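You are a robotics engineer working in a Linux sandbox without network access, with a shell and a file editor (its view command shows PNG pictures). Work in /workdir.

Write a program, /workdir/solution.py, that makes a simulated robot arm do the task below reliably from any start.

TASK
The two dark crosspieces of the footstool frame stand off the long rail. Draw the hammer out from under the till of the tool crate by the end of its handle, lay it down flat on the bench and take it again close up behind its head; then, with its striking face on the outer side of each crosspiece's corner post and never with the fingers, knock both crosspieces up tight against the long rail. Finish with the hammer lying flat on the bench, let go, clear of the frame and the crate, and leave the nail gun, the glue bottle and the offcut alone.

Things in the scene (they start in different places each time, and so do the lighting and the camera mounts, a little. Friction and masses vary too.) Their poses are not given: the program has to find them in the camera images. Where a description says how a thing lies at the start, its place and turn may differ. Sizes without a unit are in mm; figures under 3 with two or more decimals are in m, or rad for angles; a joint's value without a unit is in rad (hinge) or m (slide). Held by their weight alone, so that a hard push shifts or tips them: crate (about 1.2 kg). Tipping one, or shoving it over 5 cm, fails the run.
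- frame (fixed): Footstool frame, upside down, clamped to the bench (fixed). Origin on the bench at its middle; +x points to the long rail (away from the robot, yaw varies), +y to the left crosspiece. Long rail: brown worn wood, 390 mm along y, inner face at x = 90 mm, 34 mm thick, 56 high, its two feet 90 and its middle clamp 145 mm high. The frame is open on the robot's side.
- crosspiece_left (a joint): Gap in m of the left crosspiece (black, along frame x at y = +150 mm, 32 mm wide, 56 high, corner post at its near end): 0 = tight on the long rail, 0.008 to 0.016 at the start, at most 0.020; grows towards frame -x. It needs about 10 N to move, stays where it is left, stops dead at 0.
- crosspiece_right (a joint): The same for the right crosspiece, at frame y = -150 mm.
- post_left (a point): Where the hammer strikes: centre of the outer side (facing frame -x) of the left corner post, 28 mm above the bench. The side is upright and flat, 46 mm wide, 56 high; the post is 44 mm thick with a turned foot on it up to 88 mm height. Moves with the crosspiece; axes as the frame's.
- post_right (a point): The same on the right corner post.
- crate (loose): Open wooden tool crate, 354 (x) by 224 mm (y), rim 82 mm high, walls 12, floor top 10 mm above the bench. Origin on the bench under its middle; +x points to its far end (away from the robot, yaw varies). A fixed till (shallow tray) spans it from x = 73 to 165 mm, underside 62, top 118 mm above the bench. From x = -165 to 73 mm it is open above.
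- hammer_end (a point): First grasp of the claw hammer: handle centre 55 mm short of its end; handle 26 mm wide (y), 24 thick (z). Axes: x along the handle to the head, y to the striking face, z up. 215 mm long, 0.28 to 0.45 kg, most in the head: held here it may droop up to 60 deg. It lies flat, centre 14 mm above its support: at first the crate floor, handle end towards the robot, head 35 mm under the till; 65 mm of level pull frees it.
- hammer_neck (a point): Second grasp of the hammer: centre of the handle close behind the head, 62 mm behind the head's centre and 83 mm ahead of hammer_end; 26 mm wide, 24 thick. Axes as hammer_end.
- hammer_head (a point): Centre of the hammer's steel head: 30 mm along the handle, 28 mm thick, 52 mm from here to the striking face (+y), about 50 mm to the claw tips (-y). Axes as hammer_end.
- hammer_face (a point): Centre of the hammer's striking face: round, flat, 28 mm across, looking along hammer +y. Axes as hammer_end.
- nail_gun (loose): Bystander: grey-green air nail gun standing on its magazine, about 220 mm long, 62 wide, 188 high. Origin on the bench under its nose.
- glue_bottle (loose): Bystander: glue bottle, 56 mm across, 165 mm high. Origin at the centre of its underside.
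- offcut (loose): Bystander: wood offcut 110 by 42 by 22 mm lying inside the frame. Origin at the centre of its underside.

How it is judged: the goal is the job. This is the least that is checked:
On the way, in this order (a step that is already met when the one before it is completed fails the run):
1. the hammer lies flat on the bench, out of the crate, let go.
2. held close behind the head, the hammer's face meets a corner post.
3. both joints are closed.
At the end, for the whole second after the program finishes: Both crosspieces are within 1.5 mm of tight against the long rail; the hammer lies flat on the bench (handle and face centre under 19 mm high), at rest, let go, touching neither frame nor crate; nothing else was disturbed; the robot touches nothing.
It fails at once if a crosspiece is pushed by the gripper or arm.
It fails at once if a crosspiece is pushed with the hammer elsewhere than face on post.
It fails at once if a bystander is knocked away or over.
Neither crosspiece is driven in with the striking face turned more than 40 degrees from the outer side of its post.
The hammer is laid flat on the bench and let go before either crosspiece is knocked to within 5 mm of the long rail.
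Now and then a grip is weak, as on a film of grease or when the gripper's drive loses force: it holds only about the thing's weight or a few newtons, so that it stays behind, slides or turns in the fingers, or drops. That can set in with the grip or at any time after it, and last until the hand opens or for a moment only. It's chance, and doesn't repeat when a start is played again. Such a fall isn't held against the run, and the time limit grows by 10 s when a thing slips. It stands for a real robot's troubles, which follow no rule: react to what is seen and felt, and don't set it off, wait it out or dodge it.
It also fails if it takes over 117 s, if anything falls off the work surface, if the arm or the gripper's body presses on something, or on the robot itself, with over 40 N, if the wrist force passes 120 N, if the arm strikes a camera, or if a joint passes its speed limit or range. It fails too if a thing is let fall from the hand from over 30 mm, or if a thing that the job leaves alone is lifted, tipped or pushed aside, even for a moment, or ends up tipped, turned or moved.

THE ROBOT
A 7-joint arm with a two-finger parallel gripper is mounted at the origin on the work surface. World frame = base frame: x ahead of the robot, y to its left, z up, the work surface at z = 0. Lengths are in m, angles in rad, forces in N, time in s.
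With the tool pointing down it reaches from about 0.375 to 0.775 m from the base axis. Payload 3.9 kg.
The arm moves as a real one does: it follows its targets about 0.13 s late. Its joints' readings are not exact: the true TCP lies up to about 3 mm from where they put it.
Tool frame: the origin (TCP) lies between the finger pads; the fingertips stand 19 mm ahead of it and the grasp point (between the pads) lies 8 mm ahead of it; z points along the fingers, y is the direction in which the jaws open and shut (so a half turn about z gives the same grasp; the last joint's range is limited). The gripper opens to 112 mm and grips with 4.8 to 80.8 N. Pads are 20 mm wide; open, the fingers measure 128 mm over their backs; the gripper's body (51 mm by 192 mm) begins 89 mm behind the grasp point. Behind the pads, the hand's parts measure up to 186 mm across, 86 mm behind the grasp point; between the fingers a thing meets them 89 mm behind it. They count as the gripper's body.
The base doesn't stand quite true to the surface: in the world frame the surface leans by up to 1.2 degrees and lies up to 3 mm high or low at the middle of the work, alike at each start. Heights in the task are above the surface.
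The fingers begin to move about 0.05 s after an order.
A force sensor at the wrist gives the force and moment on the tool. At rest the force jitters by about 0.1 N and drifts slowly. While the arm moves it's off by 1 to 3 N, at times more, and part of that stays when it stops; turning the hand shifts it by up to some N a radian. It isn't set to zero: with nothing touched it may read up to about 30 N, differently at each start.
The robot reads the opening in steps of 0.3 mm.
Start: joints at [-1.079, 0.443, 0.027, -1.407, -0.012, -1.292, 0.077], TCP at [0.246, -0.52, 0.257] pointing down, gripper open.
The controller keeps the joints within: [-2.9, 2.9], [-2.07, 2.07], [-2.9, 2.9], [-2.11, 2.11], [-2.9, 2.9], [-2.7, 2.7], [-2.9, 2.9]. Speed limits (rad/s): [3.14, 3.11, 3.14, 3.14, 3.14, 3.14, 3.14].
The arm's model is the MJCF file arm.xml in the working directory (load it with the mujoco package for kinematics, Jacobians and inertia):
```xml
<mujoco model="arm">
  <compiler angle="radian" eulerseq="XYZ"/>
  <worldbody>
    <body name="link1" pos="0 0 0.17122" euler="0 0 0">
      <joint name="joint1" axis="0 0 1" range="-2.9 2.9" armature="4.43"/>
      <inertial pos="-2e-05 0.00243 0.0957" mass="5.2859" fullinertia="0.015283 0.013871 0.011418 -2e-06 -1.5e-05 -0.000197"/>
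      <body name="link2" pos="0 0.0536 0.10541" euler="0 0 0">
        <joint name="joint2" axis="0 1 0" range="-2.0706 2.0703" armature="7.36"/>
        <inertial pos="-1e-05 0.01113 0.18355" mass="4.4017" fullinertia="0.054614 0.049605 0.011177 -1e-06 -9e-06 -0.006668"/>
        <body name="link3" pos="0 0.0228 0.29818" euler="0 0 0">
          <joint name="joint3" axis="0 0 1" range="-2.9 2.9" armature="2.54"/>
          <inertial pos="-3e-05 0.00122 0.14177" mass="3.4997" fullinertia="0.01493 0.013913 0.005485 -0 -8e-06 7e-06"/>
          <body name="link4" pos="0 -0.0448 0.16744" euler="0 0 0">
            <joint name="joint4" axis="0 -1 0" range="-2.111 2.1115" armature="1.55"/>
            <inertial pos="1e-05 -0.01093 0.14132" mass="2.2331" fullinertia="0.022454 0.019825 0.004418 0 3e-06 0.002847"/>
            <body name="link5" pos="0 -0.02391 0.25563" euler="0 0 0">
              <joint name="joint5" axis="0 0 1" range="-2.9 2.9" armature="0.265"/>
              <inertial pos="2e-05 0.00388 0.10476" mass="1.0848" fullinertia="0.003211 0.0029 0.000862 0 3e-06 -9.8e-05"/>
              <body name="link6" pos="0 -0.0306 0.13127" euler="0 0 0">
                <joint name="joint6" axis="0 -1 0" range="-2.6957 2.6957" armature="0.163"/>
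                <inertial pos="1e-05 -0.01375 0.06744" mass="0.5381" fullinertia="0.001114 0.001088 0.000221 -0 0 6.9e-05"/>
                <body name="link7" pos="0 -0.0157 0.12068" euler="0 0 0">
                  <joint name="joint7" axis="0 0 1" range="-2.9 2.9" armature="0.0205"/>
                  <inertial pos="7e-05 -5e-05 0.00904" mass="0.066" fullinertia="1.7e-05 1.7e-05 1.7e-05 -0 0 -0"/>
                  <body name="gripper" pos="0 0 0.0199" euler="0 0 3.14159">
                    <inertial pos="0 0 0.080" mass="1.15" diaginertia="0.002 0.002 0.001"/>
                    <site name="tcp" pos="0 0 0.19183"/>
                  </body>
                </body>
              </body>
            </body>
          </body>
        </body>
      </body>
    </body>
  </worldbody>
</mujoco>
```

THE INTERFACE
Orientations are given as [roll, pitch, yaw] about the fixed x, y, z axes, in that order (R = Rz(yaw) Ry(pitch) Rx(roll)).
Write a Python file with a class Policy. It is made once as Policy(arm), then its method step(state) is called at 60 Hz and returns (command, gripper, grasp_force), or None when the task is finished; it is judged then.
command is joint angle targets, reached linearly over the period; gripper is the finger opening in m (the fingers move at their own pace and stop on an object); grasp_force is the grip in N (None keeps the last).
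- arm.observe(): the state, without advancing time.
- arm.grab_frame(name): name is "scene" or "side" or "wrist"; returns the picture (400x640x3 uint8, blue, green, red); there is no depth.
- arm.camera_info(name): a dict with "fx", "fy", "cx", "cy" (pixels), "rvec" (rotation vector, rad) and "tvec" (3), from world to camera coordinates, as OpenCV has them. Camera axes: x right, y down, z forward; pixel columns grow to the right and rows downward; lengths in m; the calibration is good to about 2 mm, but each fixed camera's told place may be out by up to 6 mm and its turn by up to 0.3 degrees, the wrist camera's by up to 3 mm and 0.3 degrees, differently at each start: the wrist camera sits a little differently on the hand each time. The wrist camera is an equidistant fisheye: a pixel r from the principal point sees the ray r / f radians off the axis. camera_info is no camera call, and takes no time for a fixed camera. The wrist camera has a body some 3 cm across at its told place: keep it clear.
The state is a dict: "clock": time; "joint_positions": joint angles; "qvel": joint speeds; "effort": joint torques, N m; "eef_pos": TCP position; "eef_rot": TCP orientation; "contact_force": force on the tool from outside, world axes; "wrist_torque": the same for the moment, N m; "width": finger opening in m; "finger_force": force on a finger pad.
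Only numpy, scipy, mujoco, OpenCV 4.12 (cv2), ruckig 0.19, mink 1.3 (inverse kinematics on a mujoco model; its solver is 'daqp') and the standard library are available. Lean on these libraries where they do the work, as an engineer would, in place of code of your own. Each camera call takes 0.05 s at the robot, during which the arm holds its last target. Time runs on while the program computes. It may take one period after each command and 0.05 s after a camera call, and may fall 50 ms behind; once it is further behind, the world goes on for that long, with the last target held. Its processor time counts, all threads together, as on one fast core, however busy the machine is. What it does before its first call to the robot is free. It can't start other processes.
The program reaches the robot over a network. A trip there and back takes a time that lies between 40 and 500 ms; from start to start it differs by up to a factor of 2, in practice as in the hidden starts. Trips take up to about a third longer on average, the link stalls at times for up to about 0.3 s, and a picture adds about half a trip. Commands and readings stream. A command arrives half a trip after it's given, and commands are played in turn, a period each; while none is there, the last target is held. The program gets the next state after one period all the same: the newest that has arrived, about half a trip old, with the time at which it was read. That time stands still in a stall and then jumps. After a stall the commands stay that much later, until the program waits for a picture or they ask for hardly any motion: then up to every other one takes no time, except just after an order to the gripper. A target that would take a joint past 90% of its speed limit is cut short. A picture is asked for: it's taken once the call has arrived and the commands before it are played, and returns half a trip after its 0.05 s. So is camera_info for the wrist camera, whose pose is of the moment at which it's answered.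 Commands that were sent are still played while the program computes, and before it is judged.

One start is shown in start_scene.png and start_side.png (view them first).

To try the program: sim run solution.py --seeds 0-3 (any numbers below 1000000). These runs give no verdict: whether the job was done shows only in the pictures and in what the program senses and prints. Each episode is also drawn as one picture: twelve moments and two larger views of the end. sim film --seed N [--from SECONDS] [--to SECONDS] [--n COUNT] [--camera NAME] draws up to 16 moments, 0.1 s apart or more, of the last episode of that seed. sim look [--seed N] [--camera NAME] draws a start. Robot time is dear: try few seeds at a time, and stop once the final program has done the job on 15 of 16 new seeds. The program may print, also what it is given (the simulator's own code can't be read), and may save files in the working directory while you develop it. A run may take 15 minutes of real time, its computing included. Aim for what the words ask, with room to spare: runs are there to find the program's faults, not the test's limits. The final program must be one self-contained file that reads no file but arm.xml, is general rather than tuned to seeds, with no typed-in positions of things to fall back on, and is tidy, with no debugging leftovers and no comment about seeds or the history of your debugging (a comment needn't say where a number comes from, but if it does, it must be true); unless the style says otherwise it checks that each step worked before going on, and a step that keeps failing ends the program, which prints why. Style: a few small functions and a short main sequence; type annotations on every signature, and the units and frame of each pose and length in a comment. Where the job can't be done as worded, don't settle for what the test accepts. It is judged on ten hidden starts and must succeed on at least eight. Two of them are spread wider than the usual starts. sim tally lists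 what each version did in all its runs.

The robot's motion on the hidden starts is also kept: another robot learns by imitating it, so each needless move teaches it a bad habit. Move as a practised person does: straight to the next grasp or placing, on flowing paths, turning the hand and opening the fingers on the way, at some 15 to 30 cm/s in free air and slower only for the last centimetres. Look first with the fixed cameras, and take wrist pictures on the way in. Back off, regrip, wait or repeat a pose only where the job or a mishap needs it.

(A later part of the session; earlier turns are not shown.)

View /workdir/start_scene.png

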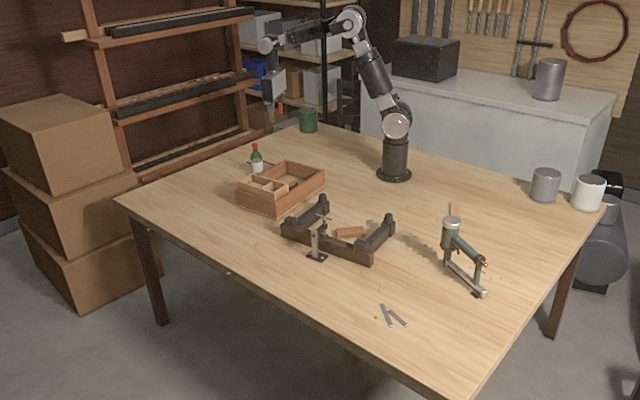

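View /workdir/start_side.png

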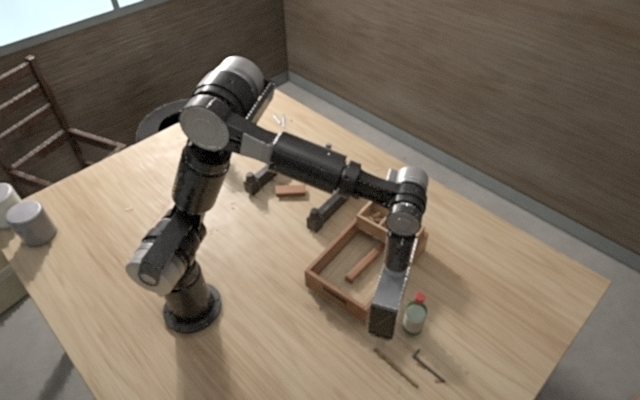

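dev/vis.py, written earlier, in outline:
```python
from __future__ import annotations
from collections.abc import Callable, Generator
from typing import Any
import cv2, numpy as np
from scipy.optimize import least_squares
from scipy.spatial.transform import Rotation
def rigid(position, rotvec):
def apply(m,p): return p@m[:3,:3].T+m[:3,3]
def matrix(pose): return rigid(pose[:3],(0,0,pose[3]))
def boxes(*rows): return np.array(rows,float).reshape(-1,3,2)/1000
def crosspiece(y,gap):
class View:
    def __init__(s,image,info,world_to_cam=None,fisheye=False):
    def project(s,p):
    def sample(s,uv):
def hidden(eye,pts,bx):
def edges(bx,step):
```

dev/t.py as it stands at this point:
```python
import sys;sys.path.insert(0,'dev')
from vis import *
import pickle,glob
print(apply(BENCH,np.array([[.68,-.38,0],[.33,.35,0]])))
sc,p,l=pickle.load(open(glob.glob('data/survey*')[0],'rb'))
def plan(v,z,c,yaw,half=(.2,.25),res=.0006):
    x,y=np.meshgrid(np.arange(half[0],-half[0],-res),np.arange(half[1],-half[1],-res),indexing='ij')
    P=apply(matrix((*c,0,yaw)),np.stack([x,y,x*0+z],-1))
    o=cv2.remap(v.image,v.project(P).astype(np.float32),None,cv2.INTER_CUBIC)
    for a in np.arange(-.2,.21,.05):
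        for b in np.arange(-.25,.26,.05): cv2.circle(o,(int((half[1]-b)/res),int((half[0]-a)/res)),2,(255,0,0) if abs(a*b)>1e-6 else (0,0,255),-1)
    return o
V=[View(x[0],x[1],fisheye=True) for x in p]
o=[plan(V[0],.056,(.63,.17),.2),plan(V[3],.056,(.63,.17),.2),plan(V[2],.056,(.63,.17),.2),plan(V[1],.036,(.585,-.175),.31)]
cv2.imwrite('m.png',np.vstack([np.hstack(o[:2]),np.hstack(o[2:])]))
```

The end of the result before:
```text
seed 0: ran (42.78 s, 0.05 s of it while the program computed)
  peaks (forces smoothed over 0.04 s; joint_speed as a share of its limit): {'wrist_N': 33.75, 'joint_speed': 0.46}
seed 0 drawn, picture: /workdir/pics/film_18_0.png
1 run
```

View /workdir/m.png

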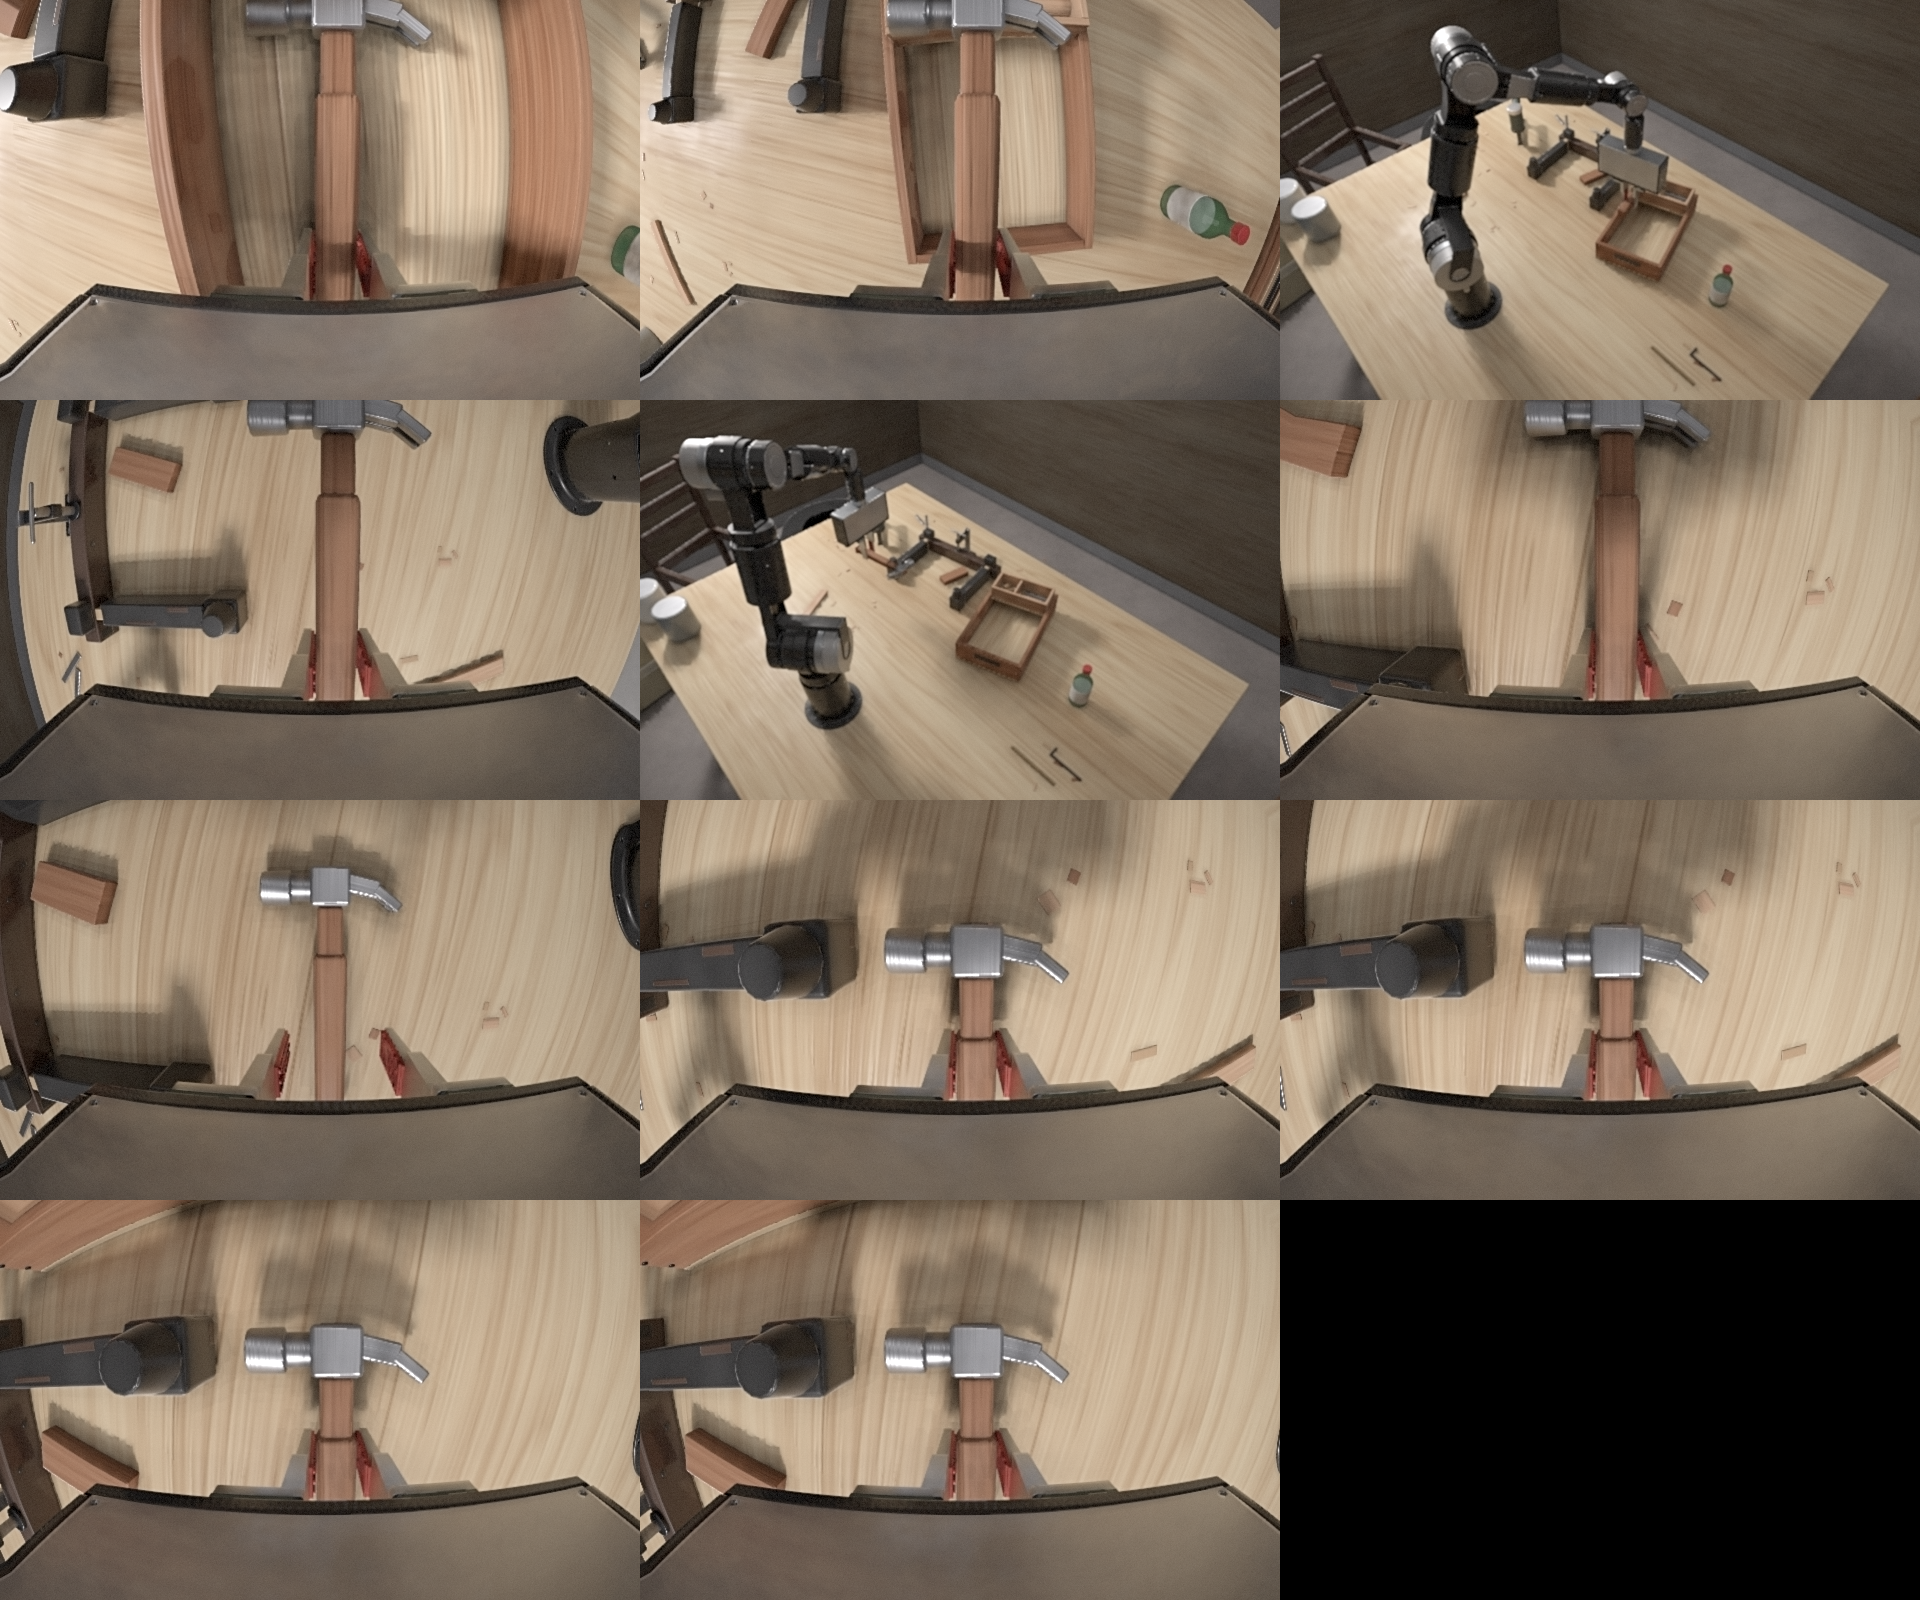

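```bash
cd /workdir; cat > dev/t.py <<'E'
import sys;sys.path.insert(0,'dev')
from vis import *
import pickle
p,l=pickle.load(open('data/exp1.pkl','rb'))
np.set_printoptions(precision=2,suppress=True,linewidth=200)
ax=np.array([np.cos(.182),np.sin(.182),0]);o=np.array([.63+.006*.98-.032*.2,.17+.006*.2+.032*.98,0])
last=None
for i,(st,P,q,tag) in enumerate(l):
    if tag!=last: print('---',tag);last=tag;f0=st['contact_force'];t0=st['wrist_torque'];k=0
    k+=1
    if tag.startswith('hit 0.15') and k%2==0 and 14<k<62 or (tag.startswith('hit -') and k%3==0 and 25<k<55)or not tag.startswith('hit') and k%12==0 and tag:
        print(k,round(st['clock'],2),'cmd %.1f act %.1f'%(((P[:3]-o)@ax+.171)*1e3,((st['eef_pos']-o)@ax+.171)*1e3),'F %.1f'%((st['contact_force']-f0)@ax),st['contact_force']-f0,st['wrist_torque']-t0,'w %.1f ff %.1f'%(st['width']*1e3,st['finger_force']))
im,ci,st=p[6];v=View(im,ci,fisheye=True)
res=.0003
x,y=np.meshgrid(np.arange(.09,-.09,-res),np.arange(.08,-.08,-res),indexing='ij')
F=matrix((*o,.182));Lp=F@matrix((-.24,.12,0,-np.pi/2))@matrix((.145,0,0,0))
o=cv2.remap(v.image,v.project(apply(Lp,np.stack([x,y,x*0+.02],-1))).astype(np.float32),None,cv2.INTER_CUBIC)
for a in np.arange(-.08,.09,.01):
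    for b in np.arange(-.08,.09,.01): cv2.circle(o,(int((.08-b)/res),int((.09-a)/res)),1,(255,0,0) if abs(a*b)>1e-6 else (0,0,255),-1)
cv2.imwrite('m.png',cv2.resize(o,None,fx=1.6,fy=1.6))
E
python dev/t.py
```

View /workdir/m.png

```text
--- 
--- close
12 3.44 cmd 20.9 act 21.8 F -0.1 [-0.18  0.16  0.16] [-0.  0. -0.] w 60.1 ff 0.0
24 3.63 cmd 20.9 act 21.2 F -0.3 [-0.27 -0.   -0.59] [-0.01  0.    0.01] w 60.1 ff 0.0
36 3.85 cmd 20.9 act 21.4 F -0.1 [-0.12  0.15  0.07] [-0.01 -0.    0.  ] w 40.4 ff 0.0
48 4.05 cmd 20.9 act 21.3 F -0.7 [-0.62 -0.47 -0.05] [-0.2   0.11 -0.07] w 25.5 ff 80.0
60 4.22 cmd 20.9 act 21.3 F -0.5 [-0.48 -0.3   0.26] [-0.17  0.11 -0.06] w 25.5 ff 80.0
--- pull
12 4.45 cmd 18.9 act 21.3 F -0.1 [-0.09  0.14  0.06] [0.01 0.01 0.05] w 25.5 ff 80.0
24 4.64 cmd 4.6 act 21.3 F -0.0 [-0.04  0.09  0.16] [0.02 0.02 0.06] w 25.5 ff 80.0
36 4.84 cmd -14.9 act 21.3 F 1.1 [ 0.83  1.57 19.04] [ 0.39 -0.13  0.06] w 25.5 ff 80.0
48 5.05 cmd -33.4 act 17.3 F 11.4 [11.07  2.74 26.97] [ 0.92 -1.84 -0.02] w 25.5 ff 80.0
60 5.23 cmd -40.8 act -0.3 F 9.6 [ 9.38  2.16 22.34] [ 0.79 -1.64  0.  ] w 25.5 ff 80.0
72 5.43 cmd -41.0 act -21.1 F 7.5 [ 7.21  1.98 16.33] [ 0.59 -1.43  0.04] w 25.5 ff 80.0
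--- lift
12 6.62 cmd -41.0 act -37.8 F 0.5 [0.32 0.78 0.15] [ 0.15 -0.07  0.01] w 25.5 ff 80.0
24 6.8 cmd -41.0 act -37.8 F 0.6 [0.44 0.82 0.25] [ 0.16 -0.06  0.01] w 25.5 ff 80.0
36 6.97 cmd -41.0 act -37.8 F 0.8 [ 0.69  0.58 -1.94] [ 0.08 -0.08  0.  ] w 25.5 ff 80.0
48 7.22 cmd -41.0 act -44.9 F -6.5 [ -6.44  -0.8  -19.49] [-0.48  1.84  0.02] w 25.5 ff 80.0
60 7.42 cmd -41.0 act -42.4 F -5.9 [ -5.72  -1.31 -17.81] [-0.51  1.68  0.02] w 25.5 ff 80.0
72 7.62 cmd -41.0 act -42.2 F -5.9 [ -5.83  -1.19 -18.8 ] [-0.49  1.75  0.03] w 25.5 ff 80.0
84 7.81 cmd -41.0 act -41.9 F -5.3 [ -5.22  -1.04 -18.45] [-0.49  1.74  0.02] w 25.5 ff 80.0
96 8.02 cmd -41.0 act -41.7 F -5.9 [ -5.72  -1.65 -18.34] [-0.5   1.75  0.02] w 25.5 ff 80.0
108 8.21 cmd -41.0 act -41.2 F -6.2 [ -6.08  -0.98 -17.61] [-0.49  1.71  0.03] w 25.5 ff 80.0
120 8.42 cmd -41.0 act -41.1 F -6.0 [ -5.81  -1.43 -17.5 ] [-0.49  1.74  0.02] w 25.5 ff 80.0
--- carry
12 9.94 cmd -41.3 act -39.9 F 0.1 [ 0.05  0.13 -0.77] [-0.01  0.02  0.  ] w 25.5 ff 80.0
24 10.19 cmd -43.4 act -40.1 F 0.2 [ 0.16  0.39 -0.59] [-0.01  0.02  0.01] w 25.5 ff 80.0
36 10.38 cmd -46.4 act -40.1 F -0.0 [-0.17  0.75 -1.38] [0.09 0.09 0.07] w 25.5 ff 80.0
48 10.59 cmd -49.3 act -43.1 F 0.2 [ 0.37 -0.97 -0.45] [-0.1   0.02 -0.01] w 25.5 ff 80.0
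60 10.79 cmd -52.3 act -45.1 F -1.1 [-0.98 -0.77 -0.37] [0.15 0.08 0.04] w 25.5 ff 80.0
72 10.99 cmd -55.2 act -47.8 F 0.3 [ 0.23  0.31 -0.92] [0.27 0.11 0.06] w 25.5 ff 80.0
84 11.18 cmd -58.2 act -50.3 F -0.0 [-0.18  0.91 -1.43] [0.39 0.13 0.1 ] w 25.5 ff 80.0
96 11.39 cmd -61.1 act -52.8 F 0.5 [ 0.47  0.26 -0.88] [0.51 0.12 0.13] w 25.5 ff 80.0
108 11.58 cmd -64.0 act -54.9 F 0.4 [ 0.26  0.82 -0.94] [0.63 0.11 0.16] w 25.5 ff 80.0
120 11.75 cmd -67.0 act -56.7 F 1.0 [ 1.05 -0.29 -0.65] [0.73 0.09 0.17] w 25.5 ff 80.0
132 11.97 cmd -68.8 act -62.1 F 0.9 [ 0.95 -0.07 -0.85] [0.83 0.05 0.19] w 25.5 ff 80.0
144 12.16 cmd -69.0 act -63.5 F 1.2 [ 1.07  0.72 -1.33] [ 0.92 -0.05  0.21] w 25.5 ff 80.0
--- lay
12 13.93 cmd -69.0 act -68.1 F -0.4 [-0.05 -1.79  0.66] [-0.11 -0.12  0.03] w 25.5 ff 80.0
24 14.13 cmd -69.0 act -68.1 F -0.4 [-0.04 -1.89  0.52] [-0.11 -0.12  0.02] w 25.5 ff 80.0
36 14.35 cmd -69.0 act -68.1 F -0.5 [-0.11 -1.99  0.84] [-0.12 -0.11  0.03] w 25.5 ff 80.0
48 14.53 cmd -69.0 act -66.9 F -0.3 [ 0.04 -1.71  1.53] [-0.14 -0.1   0.02] w 25.5 ff 80.0
60 14.69 cmd -69.0 act -67.6 F -0.4 [-0.08 -1.91  0.58] [-0.11 -0.12  0.02] w 25.5 ff 80.0
72 14.91 cmd -69.0 act -68.2 F -0.9 [-0.54 -2.27  0.28] [-0.13 -0.11  0.02] w 25.5 ff 80.0
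84 15.13 cmd -69.0 act -68.3 F -1.1 [-0.83 -1.66  0.47] [-0.11 -0.11  0.02] w 25.5 ff 80.0
96 15.35 cmd -69.0 act -68.5 F -0.3 [ 0.11 -2.15  0.14] [-0.11 -0.11  0.03] w 25.5 ff 80.0
108 15.55 cmd -69.0 act -68.6 F -0.6 [-0.18 -2.3   0.31] [-0.11 -0.12  0.03] w 25.5 ff 80.0
120 15.74 cmd -69.0 act -68.7 F 0.2 [ 0.53 -1.79  0.8 ] [-0.1  -0.11  0.03] w 25.5 ff 80.0
132 15.95 cmd -69.0 act -69.3 F -0.3 [-0.   -1.65 -0.25] [-0.08 -0.12  0.02] w 25.5 ff 80.0
144 16.15 cmd -69.0 act -68.9 F -0.0 [ 0.43 -2.44  4.03] [-0.83 -0.32  0.04] w 25.8 ff 15.0
156 16.35 cmd -69.0 act -68.8 F -1.6 [-1.17 -2.35  5.91] [-0.97 -0.02 -0.12] w 25.8 ff 15.0
168 16.51 cmd -69.0 act -68.1 F -0.8 [-0.73 -0.23  6.1 ] [-0.58 -0.06 -0.07] w 25.8 ff 15.0
180 16.74 cmd -69.0 act -68.5 F -0.1 [-0.01 -0.44  5.89] [-0.58 -0.26  0.05] w 25.8 ff 15.0
--- open
12 17.87 cmd -69.0 act -69.0 F -2.0 [-1.93 -0.61 10.67] [0.02 0.42 0.02] w 25.8 ff 15.0
24 18.07 cmd -69.0 act -69.0 F -0.3 [ 0.07 -2.08 -1.54] [-0.15  0.04 -0.03] w 26.8 ff 0.0
36 18.23 cmd -69.0 act -69.3 F -0.1 [ 0.24 -2.04 -0.67] [-0.1   0.02 -0.03] w 43.6 ff 0.0
48 18.38 cmd -69.0 act -69.3 F -0.2 [ 0.16 -1.76 -0.59] [-0.1   0.02 -0.03] w 58.5 ff 0.0
60 18.63 cmd -69.0 act -69.3 F -0.1 [ 0.3  -1.95 -0.79] [-0.11  0.03 -0.03] w 60.1 ff 0.0
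72 18.85 cmd -69.0 act -69.2 F -0.1 [ 0.16 -1.64 -0.67] [-0.09  0.02 -0.03] w 60.1 ff 0.0
84 19.07 cmd -69.0 act -70.1 F -0.9 [-0.63 -1.74 -1.36] [-0.09  0.03 -0.03] w 60.1 ff 0.0
96 19.23 cmd -69.0 act -68.8 F -0.8 [-0.52 -1.47 -0.31] [-0.1   0.02 -0.03] w 60.1 ff 0.0
108 20.31 cmd -69.0 act -68.7 F -0.1 [ 0.18 -1.51 -0.6 ] [-0.1   0.02 -0.03] w 60.1 ff 0.0
120 20.53 cmd -69.0 act -68.6 F 0.1 [ 0.4  -1.63 -0.64] [-0.1   0.02 -0.02] w 60.1 ff 0.0
132 20.73 cmd -69.0 act -68.6 F 0.0 [ 0.3  -1.55 -0.59] [-0.1   0.02 -0.04] w 60.1 ff 0.0
144 20.94 cmd -69.0 act -67.3 F -0.5 [-0.17 -1.79 -0.4 ] [-0.09  0.04 -0.03] w 60.1 ff 0.0
156 21.13 cmd -69.0 act -66.5 F 0.1 [ 0.32 -1.2  -0.3 ] [-0.1   0.04 -0.02] w 60.1 ff 0.0
168 21.34 cmd -69.0 act -68.2 F 0.1 [ 0.47 -1.84 -0.48] [-0.1   0.01 -0.03] w 60.1 ff 0.0
--- close2
12 21.68 cmd -69.0 act -68.9 F -0.0 [-0.05  0.   -0.53] [-0.02 -0.01 -0.  ] w 60.1 ff 0.0
24 21.83 cmd -69.0 act -69.0 F 0.4 [ 0.35  0.12 -0.22] [-0.02 -0.01 -0.01] w 60.1 ff 0.0
36 22.04 cmd -69.0 act -68.7 F 0.0 [0.02 0.16 0.03] [ 0.   -0.01 -0.01] w 42.3 ff 0.0
48 22.15 cmd -69.0 act -68.8 F 0.0 [-0.    0.22 -0.24] [ 0.   -0.01 -0.01] w 29.1 ff 0.0
60 22.45 cmd -69.0 act -68.7 F 0.4 [ 0.47 -0.61  1.91] [-0.17 -0.06  0.01] w 25.5 ff 79.9
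--- to
12 22.68 cmd -71.2 act -68.7 F -1.3 [-1.04 -1.62  1.56] [-0.31  0.24 -0.16] w 25.5 ff 79.9
24 22.85 cmd -82.8 act -68.7 F -1.2 [-0.98 -1.4   1.59] [-0.31  0.24 -0.17] w 25.5 ff 79.9
36 23.07 cmd -79.1 act -68.8 F 4.5 [ 3.75  4.31 10.43] [ 0.98 -0.72 -0.09] w 25.5 ff 79.9
48 23.27 cmd -68.5 act -80.2 F -1.3 [-1.27 -0.21 -6.84] [ 0.24  0.2  -0.03] w 25.5 ff 79.9
60 23.43 cmd -57.8 act -84.3 F 0.3 [ 0.42 -0.53 -5.27] [ 0.17 -0.02 -0.02] w 25.5 ff 79.9
72 23.67 cmd -47.2 act -75.1 F -1.2 [-1.41  1.19 -6.62] [ 0.36  0.08 -0.01] w 25.5 ff 79.9
84 23.87 cmd -40.5 act -64.5 F -0.4 [-0.54  0.86 -6.59] [ 0.35  0.12 -0.03] w 25.5 ff 79.9
96 24.05 cmd -40.0 act -54.6 F -0.7 [-0.99  1.39 -7.02] [ 0.35  0.12 -0.01] w 25.5 ff 79.9
--- hit 0.15 -0.008
16 25.45 cmd -19.3 act -39.8 F 0.2 [ 0.26 -0.24  0.58] [ 0.  0. -0.] w 25.5 ff 79.9
18 25.48 cmd -15.5 act -39.8 F 0.3 [ 0.29 -0.14  0.5 ] [-0.   -0.01 -0.  ] w 25.5 ff 79.9
20 25.48 cmd -11.9 act -39.8 F 0.3 [ 0.29 -0.14  0.5 ] [-0.   -0.01 -0.  ] w 25.5 ff 79.9
22 25.5 cmd -9.3 act -39.8 F 0.2 [ 0.21 -0.14  0.49] [-0.01  0.   -0.01] w 25.5 ff 79.9
24 25.53 cmd -8.2 act -39.8 F 0.1 [ 0.16 -0.18  0.69] [ 0.   -0.01 -0.  ] w 25.5 ff 79.9
26 25.61 cmd -8.0 act -39.8 F 0.2 [ 0.27 -0.34  0.51] [-0.    0.01 -0.  ] w 25.5 ff 79.9
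28 25.64 cmd -8.0 act -39.7 F 0.1 [ 0.14 -0.2   0.34] [-0.01 -0.   -0.  ] w 25.5 ff 79.9
30 25.68 cmd -8.0 act -39.4 F -0.8 [-0.64 -0.92  0.5 ] [-0.09  0.08 -0.01] w 25.5 ff 79.9
32 25.72 cmd -8.0 act -38.6 F -1.2 [-1.07 -0.94  0.65] [-0.12  0.13 -0.04] w 25.5 ff 79.9
34 25.74 cmd -8.0 act -37.5 F -1.6 [-1.7   0.16  0.89] [ 0.04  0.22 -0.02] w 25.5 ff 79.9
36 25.75 cmd -8.0 act -36.9 F -1.7 [-1.68  0.    1.12] [ 0.03  0.21 -0.01] w 25.5 ff 79.9
38 25.78 cmd -8.1 act -34.3 F -0.7 [-0.79  0.26  0.69] [ 0.03  0.15 -0.02] w 25.5 ff 79.9
40 25.82 cmd -8.6 act -30.9 F -0.6 [-0.6  -0.16  0.68] [ 0.05  0.08 -0.  ] w 25.5 ff 79.9
42 25.88 cmd -10.2 act -23.1 F 0.4 [ 0.39 -0.13  0.79] [ 0.01 -0.01  0.  ] w 25.5 ff 79.9
44 25.92 cmd -12.8 act -19.2 F 0.7 [ 0.73 -0.02  0.51] [ 0.02 -0.05  0.01] w 25.5 ff 79.9
46 25.94 cmd -16.2 act -16.4 F 1.2 [ 1.28 -0.28  0.63] [ 0.01 -0.1   0.01] w 25.5 ff 79.9
48 25.98 cmd -19.9 act -13.2 F 1.1 [1.1  0.14 0.82] [ 0.03 -0.16  0.01] w 25.5 ff 79.9
50 26.01 cmd -23.4 act -11.5 F -8.8 [-9.21  1.39  1.63] [ 0.2   2.08 -0.6 ] w 25.5 ff 79.9
52 26.03 cmd -26.5 act -11.4 F -7.9 [-7.93 -0.75  1.58] [-0.06  1.86 -0.54] w 25.5 ff 79.9
54 26.07 cmd -28.6 act -11.5 F -8.1 [-8.05 -0.78  1.35] [-0.09  1.71 -0.5 ] w 25.5 ff 79.9
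56 26.12 cmd -29.7 act -11.4 F -9.2 [-9.29 -0.5   1.37] [-0.05  2.03 -0.58] w 25.5 ff 79.9
58 26.15 cmd -29.9 act -11.4 F -9.6 [-9.72 -0.39  1.12] [-0.    2.12 -0.6 ] w 25.5 ff 79.9
60 26.18 cmd -30.0 act -11.4 F -9.7 [-9.76 -0.39  0.86] [-0.02  2.15 -0.62] w 25.5 ff 79.9
--- hit 0.15 -0.002
16 26.73 cmd -9.4 act -28.9 F 0.8 [0.7  0.62 0.46] [ 0.05 -0.08  0.02] w 25.5 ff 79.9
18 26.77 cmd -5.9 act -29.0 F 0.9 [0.8  0.53 0.38] [ 0.05 -0.08  0.01] w 25.5 ff 79.9
20 26.8 cmd -3.3 act -29.1 F 0.8 [0.69 0.49 0.43] [ 0.04 -0.09  0.02] w 25.5 ff 79.9
22 26.82 cmd -2.2 act -29.2 F 0.8 [0.72 0.52 0.48] [ 0.04 -0.09  0.01] w 25.5 ff 79.9
24 26.85 cmd -2.0 act -29.3 F 0.6 [0.51 0.59 0.45] [ 0.03 -0.07  0.02] w 25.5 ff 79.9
26 26.88 cmd -2.0 act -29.4 F 0.7 [0.6  0.54 0.4 ] [ 0.04 -0.08  0.01] w 25.5 ff 79.9
28 26.92 cmd -2.0 act -29.4 F 0.6 [0.55 0.52 0.4 ] [ 0.03 -0.05  0.01] w 25.5 ff 79.9
30 26.92 cmd -2.0 act -29.4 F 0.6 [0.55 0.52 0.4 ] [ 0.03 -0.05  0.01] w 25.5 ff 79.9
32 26.92 cmd -2.0 act -29.4 F 0.6 [0.55 0.52 0.4 ] [ 0.03 -0.05  0.01] w 25.5 ff 79.9
34 26.92 cmd -2.0 act -29.4 F 0.6 [0.55 0.52 0.4 ] [ 0.03 -0.05  0.01] w 25.5 ff 79.9
36 26.92 cmd -2.1 act -29.4 F 0.6 [0.55 0.52 0.4 ] [ 0.03 -0.05  0.01] w 25.5 ff 79.9
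38 26.92 cmd -2.7 act -29.4 F 0.6 [0.55 0.52 0.4 ] [ 0.03 -0.05  0.01] w 25.5 ff 79.9
40 27.09 cmd -4.2 act -23.6 F 0.2 [0.11 0.73 0.8 ] [0.05 0.07 0.01] w 25.5 ff 79.9
42 27.12 cmd -6.9 act -19.7 F 0.6 [0.37 1.13 0.99] [ 0.07 -0.01  0.01] w 25.5 ff 79.9
44 27.2 cmd -10.4 act -11.4 F -7.8 [-8.41  2.81  3.9 ] [ 0.24  2.13 -0.7 ] w 25.5 ff 79.8
46 27.23 cmd -14.1 act -10.5 F -7.7 [-7.94  0.56  1.86] [-0.07  1.92 -0.57] w 25.5 ff 79.9
48 27.25 cmd -17.8 act -10.3 F -8.3 [-8.43 -0.14  1.35] [-0.14  1.97 -0.61] w 25.5 ff 79.9
50 27.28 cmd -21.5 act -10.2 F -8.7 [-8.87  0.11  1.11] [-0.13  2.02 -0.61] w 25.5 ff 79.9
52 27.32 cmd -25.0 act -10.0 F -9.0 [-9.18  0.14  1.28] [-0.15  2.01 -0.62] w 25.5 ff 79.9
54 27.37 cmd -27.7 act -9.5 F -10.4 [-10.54   0.05   1.41] [-0.11  2.19 -0.63] w 25.5 ff 79.9
56 27.4 cmd -29.3 act -8.6 F -9.5 [-9.54 -0.65  1.35] [-0.28  2.08 -0.68] w 25.5 ff 79.9
58 27.43 cmd -29.9 act -7.9 F -9.0 [-8.94 -1.35  1.14] [-0.44  1.98 -0.7 ] w 25.5 ff 79.9
60 27.46 cmd -30.0 act -7.1 F -8.9 [-8.75 -1.74  1.4 ] [-0.53  1.9  -0.71] w 25.5 ff 79.9
--- hit 0.15 0.002
16 28.02 cmd -9.3 act -29.0 F -0.6 [-0.57 -0.38  0.28] [ 0.01  0.1  -0.02] w 25.5 ff 79.9
18 28.05 cmd -5.5 act -29.1 F -0.6 [-0.48 -0.46  0.41] [-0.    0.08 -0.02] w 25.5 ff 79.9
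20 28.07 cmd -1.9 act -29.2 F -0.4 [-0.37 -0.47  0.43] [-0.01  0.08 -0.01] w 25.5 ff 79.9
22 28.11 cmd 0.7 act -29.3 F -0.5 [-0.37 -0.55  0.05] [-0.02  0.07 -0.01] w 25.5 ff 79.9
24 28.16 cmd 1.8 act -29.5 F -0.4 [-0.31 -0.55  0.03] [-0.01  0.07 -0.02] w 25.5 ff 79.9
26 28.19 cmd 2.0 act -29.6 F -0.8 [-0.71 -0.72 -0.03] [-0.03  0.11 -0.03] w 25.5 ff 79.9
28 28.23 cmd 2.0 act -29.5 F -0.3 [-0.17 -0.49  0.14] [-0.    0.05 -0.  ] w 25.5 ff 79.9
30 28.25 cmd 2.0 act -29.6 F -0.6 [-0.51 -0.65 -0.15] [-0.01  0.09 -0.01] w 25.5 ff 79.9
32 28.28 cmd 2.0 act -29.4 F -2.8 [-2.43 -2.49 -1.03] [-0.28  0.34 -0.04] w 25.5 ff 79.9
34 28.31 cmd 2.0 act -28.6 F -2.8 [-2.63 -1.14 -0.74] [-0.09  0.35 -0.04] w 25.5 ff 79.9
36 28.31 cmd 2.0 act -28.6 F -2.8 [-2.63 -1.14 -0.74] [-0.09  0.35 -0.04] w 25.5 ff 79.9
38 28.33 cmd 1.9 act -26.9 F -2.2 [-2.2  -0.41  0.04] [-0.04  0.29 -0.02] w 25.5 ff 79.9
40 28.37 cmd 1.3 act -23.8 F -1.8 [-1.85 -0.14  0.91] [-0.    0.23 -0.02] w 25.5 ff 79.9
42 28.4 cmd -0.3 act -19.9 F -1.2 [-1.19 -0.37  1.23] [ 0.01  0.14 -0.01] w 25.5 ff 79.9
44 28.42 cmd -3.0 act -17.9 F -1.5 [-1.42 -0.29  1.2 ] [ 0.02  0.12 -0.01] w 25.5 ff 79.9
46 28.42 cmd -6.4 act -17.9 F -1.5 [-1.42 -0.29  1.2 ] [ 0.02  0.12 -0.01] w 25.5 ff 79.9
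48 28.42 cmd -10.2 act -17.9 F -1.5 [-1.42 -0.29  1.2 ] [ 0.02  0.12 -0.01] w 25.5 ff 79.9
50 28.42 cmd -14.0 act -17.9 F -1.5 [-1.42 -0.29  1.2 ] [ 0.02  0.12 -0.01] w 25.5 ff 79.9
52 28.42 cmd -17.7 act -17.9 F -1.5 [-1.42 -0.29  1.2 ] [ 0.02  0.12 -0.01] w 25.5 ff 79.9
54 28.42 cmd -21.5 act -17.9 F -1.5 [-1.42 -0.29  1.2 ] [ 0.02  0.12 -0.01] w 25.5 ff 79.9
56 28.68 cmd -25.0 act -2.1 F -10.1 [-9.97 -1.39  1.8 ] [-0.28  2.06 -0.65] w 25.5 ff 79.9
58 28.71 cmd -27.7 act -1.9 F -10.2 [-10.07  -1.39   1.67] [-0.32  2.06 -0.67] w 25.5 ff 79.9
60 28.74 cmd -29.3 act -1.8 F -10.4 [-10.22  -1.71   1.42] [-0.35  2.08 -0.67] w 25.5 ff 79.9
--- hit 0.15 0.005
16 29.4 cmd -8.6 act -28.2 F -3.6 [-3.56 -0.33  0.64] [-0.08  0.41 -0.03] w 25.5 ff 79.9
18 29.43 cmd -4.7 act -28.8 F -2.9 [-2.94 -0.15  0.78] [-0.06  0.36 -0.03] w 25.5 ff 79.9
20 29.47 cmd -0.8 act -29.1 F -2.5 [-2.56  0.14  0.56] [-0.05  0.31 -0.02] w 25.5 ff 79.9
22 29.5 cmd 2.5 act -29.2 F -2.4 [-2.49  0.25  0.5 ] [-0.05  0.3  -0.03] w 25.5 ff 79.9
24 29.53 cmd 4.4 act -29.3 F -2.4 [-2.49  0.2   0.19] [-0.05  0.3  -0.03] w 25.5 ff 79.9
26 29.57 cmd 5.0 act -29.4 F -2.5 [-2.55 -0.1   0.14] [-0.06  0.3  -0.03] w 25.5 ff 79.9
28 29.6 cmd 5.0 act -29.5 F -2.6 [-2.56 -0.22  0.14] [-0.09  0.31 -0.03] w 25.5 ff 79.9
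30 29.63 cmd 5.0 act -29.4 F -2.4 [-2.47 -0.01  0.23] [-0.06  0.29 -0.02] w 25.5 ff 79.9
32 29.66 cmd 5.0 act -29.4 F -2.6 [-2.58 -0.36 -0.28] [-0.09  0.32 -0.03] w 25.5 ff 79.9
34 29.69 cmd 5.0 act -28.8 F -4.4 [-4.24 -1.2  -1.44] [-0.2   0.54 -0.07] w 25.5 ff 79.9
36 29.73 cmd 5.0 act -26.7 F -4.4 [-4.4  -0.15 -0.18] [-0.1   0.52 -0.03] w 25.5 ff 79.9
38 29.76 cmd 5.0 act -23.5 F -3.7 [-3.89  0.75  1.25] [-0.05  0.45 -0.03] w 25.5 ff 79.9
40 29.79 cmd 4.7 act -19.5 F -2.8 [-3.01  0.93  1.07] [-0.03  0.36 -0.03] w 25.5 ff 79.9
42 29.82 cmd 3.6 act -15.3 F -2.1 [-2.4   1.15  1.08] [-0.01  0.32 -0.03] w 25.5 ff 79.9
44 29.86 cmd 1.4 act -11.1 F -2.2 [-2.37  0.77  0.62] [-0.02  0.3  -0.02] w 25.5 ff 79.9
46 29.89 cmd -1.9 act -7.0 F -1.9 [-1.99  0.44  0.12] [-0.04  0.28 -0.01] w 25.5 ff 79.9
48 29.91 cmd -5.7 act -5.0 F -1.4 [-1.42  0.16  0.01] [-0.09  0.22 -0.02] w 25.5 ff 79.9
50 29.93 cmd -9.5 act -2.3 F -0.9 [-1.13  0.98  1.32] [ 0.09  0.61 -0.05] w 25.5 ff 79.9
52 29.97 cmd -13.4 act -0.8 F -11.4 [-11.99   2.2    1.15] [ 0.12  2.49 -0.65] w 25.5 ff 79.9
54 30.02 cmd -17.3 act 0.4 F -12.6 [-12.73  -0.5    1.48] [-0.23  2.41 -0.67] w 25.5 ff 79.9
56 30.06 cmd -21.2 act 0.8 F -12.0 [-11.95  -1.19   1.78] [-0.34  2.27 -0.66] w 25.5 ff 79.9
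58 30.1 cmd -24.8 act 1.2 F -12.2 [-12.23  -1.2    2.12] [-0.34  2.28 -0.66] w 25.5 ff 79.9
60 30.13 cmd -27.6 act 1.4 F -12.3 [-12.22  -1.35   1.88] [-0.42  2.28 -0.7 ] w 25.5 ff 79.9
--- to
12 31.82 cmd -32.2 act -29.5 F 2.0 [2.03 0.05 0.21] [ 0.04 -0.17  0.01] w 25.5 ff 79.9
24 32.08 cmd -45.1 act -29.5 F 2.3 [ 2.31 -0.07  0.23] [ 0.02 -0.21  0.01] w 25.5 ff 79.9
36 32.27 cmd -48.7 act -29.6 F 1.9 [1.92 0.01 0.05] [ 0.04 -0.17  0.02] w 25.5 ff 79.9
48 32.44 cmd -47.4 act -32.5 F 2.3 [ 2.37  0.09 -0.5 ] [ 0.05 -0.25  0.01] w 25.5 ff 79.9
60 32.66 cmd -46.1 act -46.5 F 0.6 [0.44 1.07 0.28] [ 0.19  0.06 -0.01] w 25.5 ff 79.9
72 32.83 cmd -44.8 act -50.1 F 1.6 [1.53 0.46 0.42] [ 0.13 -0.11  0.01] w 25.5 ff 79.9
84 33.08 cmd -43.5 act -47.9 F 2.3 [2.24 0.3  0.1 ] [ 0.04 -0.18  0.01] w 25.5 ff 79.9
96 33.25 cmd -42.2 act -46.7 F 2.9 [ 2.88  0.51 -0.01] [ 0.05 -0.18  0.01] w 25.5 ff 79.9
108 33.46 cmd -40.8 act -45.3 F 2.1 [ 2.    0.81 -0.19] [ 0.05 -0.17  0.01] w 25.5 ff 79.9
120 33.62 cmd -40.0 act -44.2 F 2.4 [2.29 0.83 0.16] [ 0.05 -0.16  0.01] w 25.5 ff 79.9
132 33.86 cmd -40.0 act -42.6 F 2.6 [ 2.63 -0.06  0.34] [ 0.05 -0.16  0.01] w 25.5 ff 79.9
--- hit -0.15 -0.008
27 35.34 cmd -8.0 act -40.0 F -0.2 [-0.33  0.72 -0.6 ] [ 0.03  0.07 -0.  ] w 25.5 ff 79.9
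30 35.39 cmd -8.0 act -39.0 F -0.5 [-0.63  0.71 -0.7 ] [ 0.05  0.11 -0.  ] w 25.5 ff 79.9
33 35.42 cmd -8.0 act -38.0 F -1.3 [-1.46  0.6  -0.82] [ 0.05  0.2  -0.01] w 25.5 ff 79.9
36 35.47 cmd -8.0 act -34.4 F -0.8 [-0.93  0.43 -0.46] [0.07 0.07 0.01] w 25.5 ff 79.9
39 35.5 cmd -8.3 act -31.4 F -0.5 [-0.52  0.3  -0.1 ] [ 0.01  0.08 -0.  ] w 25.5 ff 79.9
42 35.55 cmd -10.2 act -26.6 F 0.1 [-0.01  0.49 -0.29] [0.05 0.06 0.  ] w 25.5 ff 79.9
45 35.63 cmd -14.5 act -17.7 F 0.8 [ 0.56  1.13 -0.84] [ 0.07 -0.    0.  ] w 25.5 ff 79.9
48 35.68 cmd -19.9 act -12.7 F 1.3 [ 1.16  0.87 -0.65] [ 0.07 -0.1   0.01] w 25.5 ff 79.9
51 35.71 cmd -25.1 act -10.7 F 1.4 [ 1.22  1.19 -0.75] [ 0.08 -0.14  0.02] w 25.5 ff 79.9
54 35.76 cmd -28.6 act -10.0 F -2.8 [-2.8  -0.45  0.1 ] [-0.24  0.68 -0.24] w 25.5 ff 79.9
--- hit -0.15 -0.002
27 36.61 cmd -2.0 act -29.4 F 1.6 [1.52 0.52 0.36] [ 0.06 -0.13  0.01] w 25.5 ff 79.9
30 36.66 cmd -2.0 act -29.4 F 1.5 [1.44 0.52 0.4 ] [ 0.07 -0.13  0.02] w 25.5 ff 79.9
33 36.68 cmd -2.0 act -29.4 F 0.9 [0.84 0.45 0.16] [ 0.06 -0.06  0.01] w 25.5 ff 79.9
36 36.73 cmd -2.1 act -27.8 F 0.2 [ 0.11  0.35 -0.5 ] [0.03 0.05 0.  ] w 25.5 ff 79.9
39 36.81 cmd -3.3 act -21.4 F 0.8 [0.76 0.16 1.05] [ 0.03 -0.04  0.01] w 25.5 ff 79.9
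42 36.88 cmd -6.9 act -12.7 F 1.6 [1.49 0.65 0.99] [ 0.05 -0.15  0.02] w 25.5 ff 79.9
45 36.92 cmd -12.2 act -9.3 F -7.0 [-7.03 -0.41  2.37] [-0.39  1.74 -0.58] w 25.5 ff 79.9
48 36.98 cmd -17.8 act -8.5 F -8.5 [-8.48 -1.15  2.36] [-0.49  1.97 -0.72] w 25.5 ff 79.9
51 37.03 cmd -23.3 act -7.3 F -7.9 [-7.71 -1.83  2.  ] [-0.51  1.79 -0.71] w 25.5 ff 79.9
54 37.08 cmd -27.7 act -6.5 F -8.1 [-8.14 -0.69  2.42] [-0.27  1.82 -0.64] w 25.5 ff 79.9
--- hit -0.15 0.002
27 37.91 cmd 2.0 act -29.6 F 0.4 [0.24 0.72 0.41] [ 0.06 -0.06  0.  ] w 25.5 ff 79.9
30 37.96 cmd 2.0 act -29.6 F 0.7 [0.54 0.8  0.5 ] [ 0.06 -0.08  0.01] w 25.5 ff 79.9
33 38.02 cmd 2.0 act -28.5 F -1.7 [-1.86  0.5  -0.08] [-0.02  0.19 -0.01] w 25.5 ff 79.9
36 38.08 cmd 2.0 act -24.4 F -0.6 [-0.68  0.57  1.16] [ 0.    0.09 -0.  ] w 25.5 ff 79.9
39 38.09 cmd 1.7 act -22.6 F -0.2 [-0.3   0.47  1.51] [ 0.01  0.05 -0.  ] w 25.5 ff 79.9
42 38.14 cmd -0.3 act -16.7 F 0.5 [0.26 1.21 1.17] [ 0.04 -0.09  0.01] w 25.5 ff 79.9
45 38.23 cmd -4.6 act -8.5 F 0.3 [0.14 0.85 0.72] [ 0.06 -0.07  0.  ] w 25.5 ff 79.9
48 38.27 cmd -10.2 act -6.0 F -7.8 [-8.09  0.72  2.17] [-0.28  1.78 -0.63] w 25.5 ff 79.9
51 38.32 cmd -15.8 act -5.6 F -10.2 [-10.24  -0.78   2.48] [-0.53  2.09 -0.74] w 25.5 ff 79.9
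54 38.38 cmd -21.5 act -3.9 F -9.2 [-9.06 -1.52  2.49] [-0.52  1.84 -0.71] w 25.5 ff 79.9
--- hit -0.15 0.005
27 39.3 cmd 5.0 act -29.5 F 1.2 [1.2  0.31 0.13] [ 0.05 -0.11  0.02] w 25.5 ff 79.9
30 39.33 cmd 5.0 act -29.6 F 1.0 [0.98 0.32 0.14] [ 0.04 -0.08  0.02] w 25.5 ff 79.9
33 39.38 cmd 5.0 act -28.9 F -1.3 [-1.25 -0.55 -1.23] [-0.04  0.23 -0.02] w 25.5 ff 79.9
36 39.41 cmd 5.0 act -27.3 F -0.8 [-0.76 -0.55  0.11] [-0.02  0.14 -0.  ] w 25.5 ff 79.9
39 39.46 cmd 4.9 act -22.1 F -0.3 [-0.34  0.32  0.75] [0.   0.03 0.02] w 25.5 ff 79.9
42 39.53 cmd 3.6 act -12.3 F 1.4 [1.35 0.31 0.38] [ 0.04 -0.12  0.02] w 25.5 ff 79.9
45 39.59 cmd -0.1 act -5.3 F 1.6 [1.59 0.2  0.37] [ 0.02 -0.13  0.01] w 25.5 ff 79.9
48 39.64 cmd -5.7 act -1.9 F -7.0 [-7.13  0.    2.35] [-0.23  1.88 -0.61] w 25.5 ff 79.9
51 39.69 cmd -11.5 act -1.4 F -8.9 [-8.83 -1.36  1.95] [-0.39  2.01 -0.68] w 25.5 ff 79.9
54 39.74 cmd -17.3 act -0.4 F -8.6 [-8.45 -1.69  1.88] [-0.45  1.85 -0.67] w 25.5 ff 79.9
```

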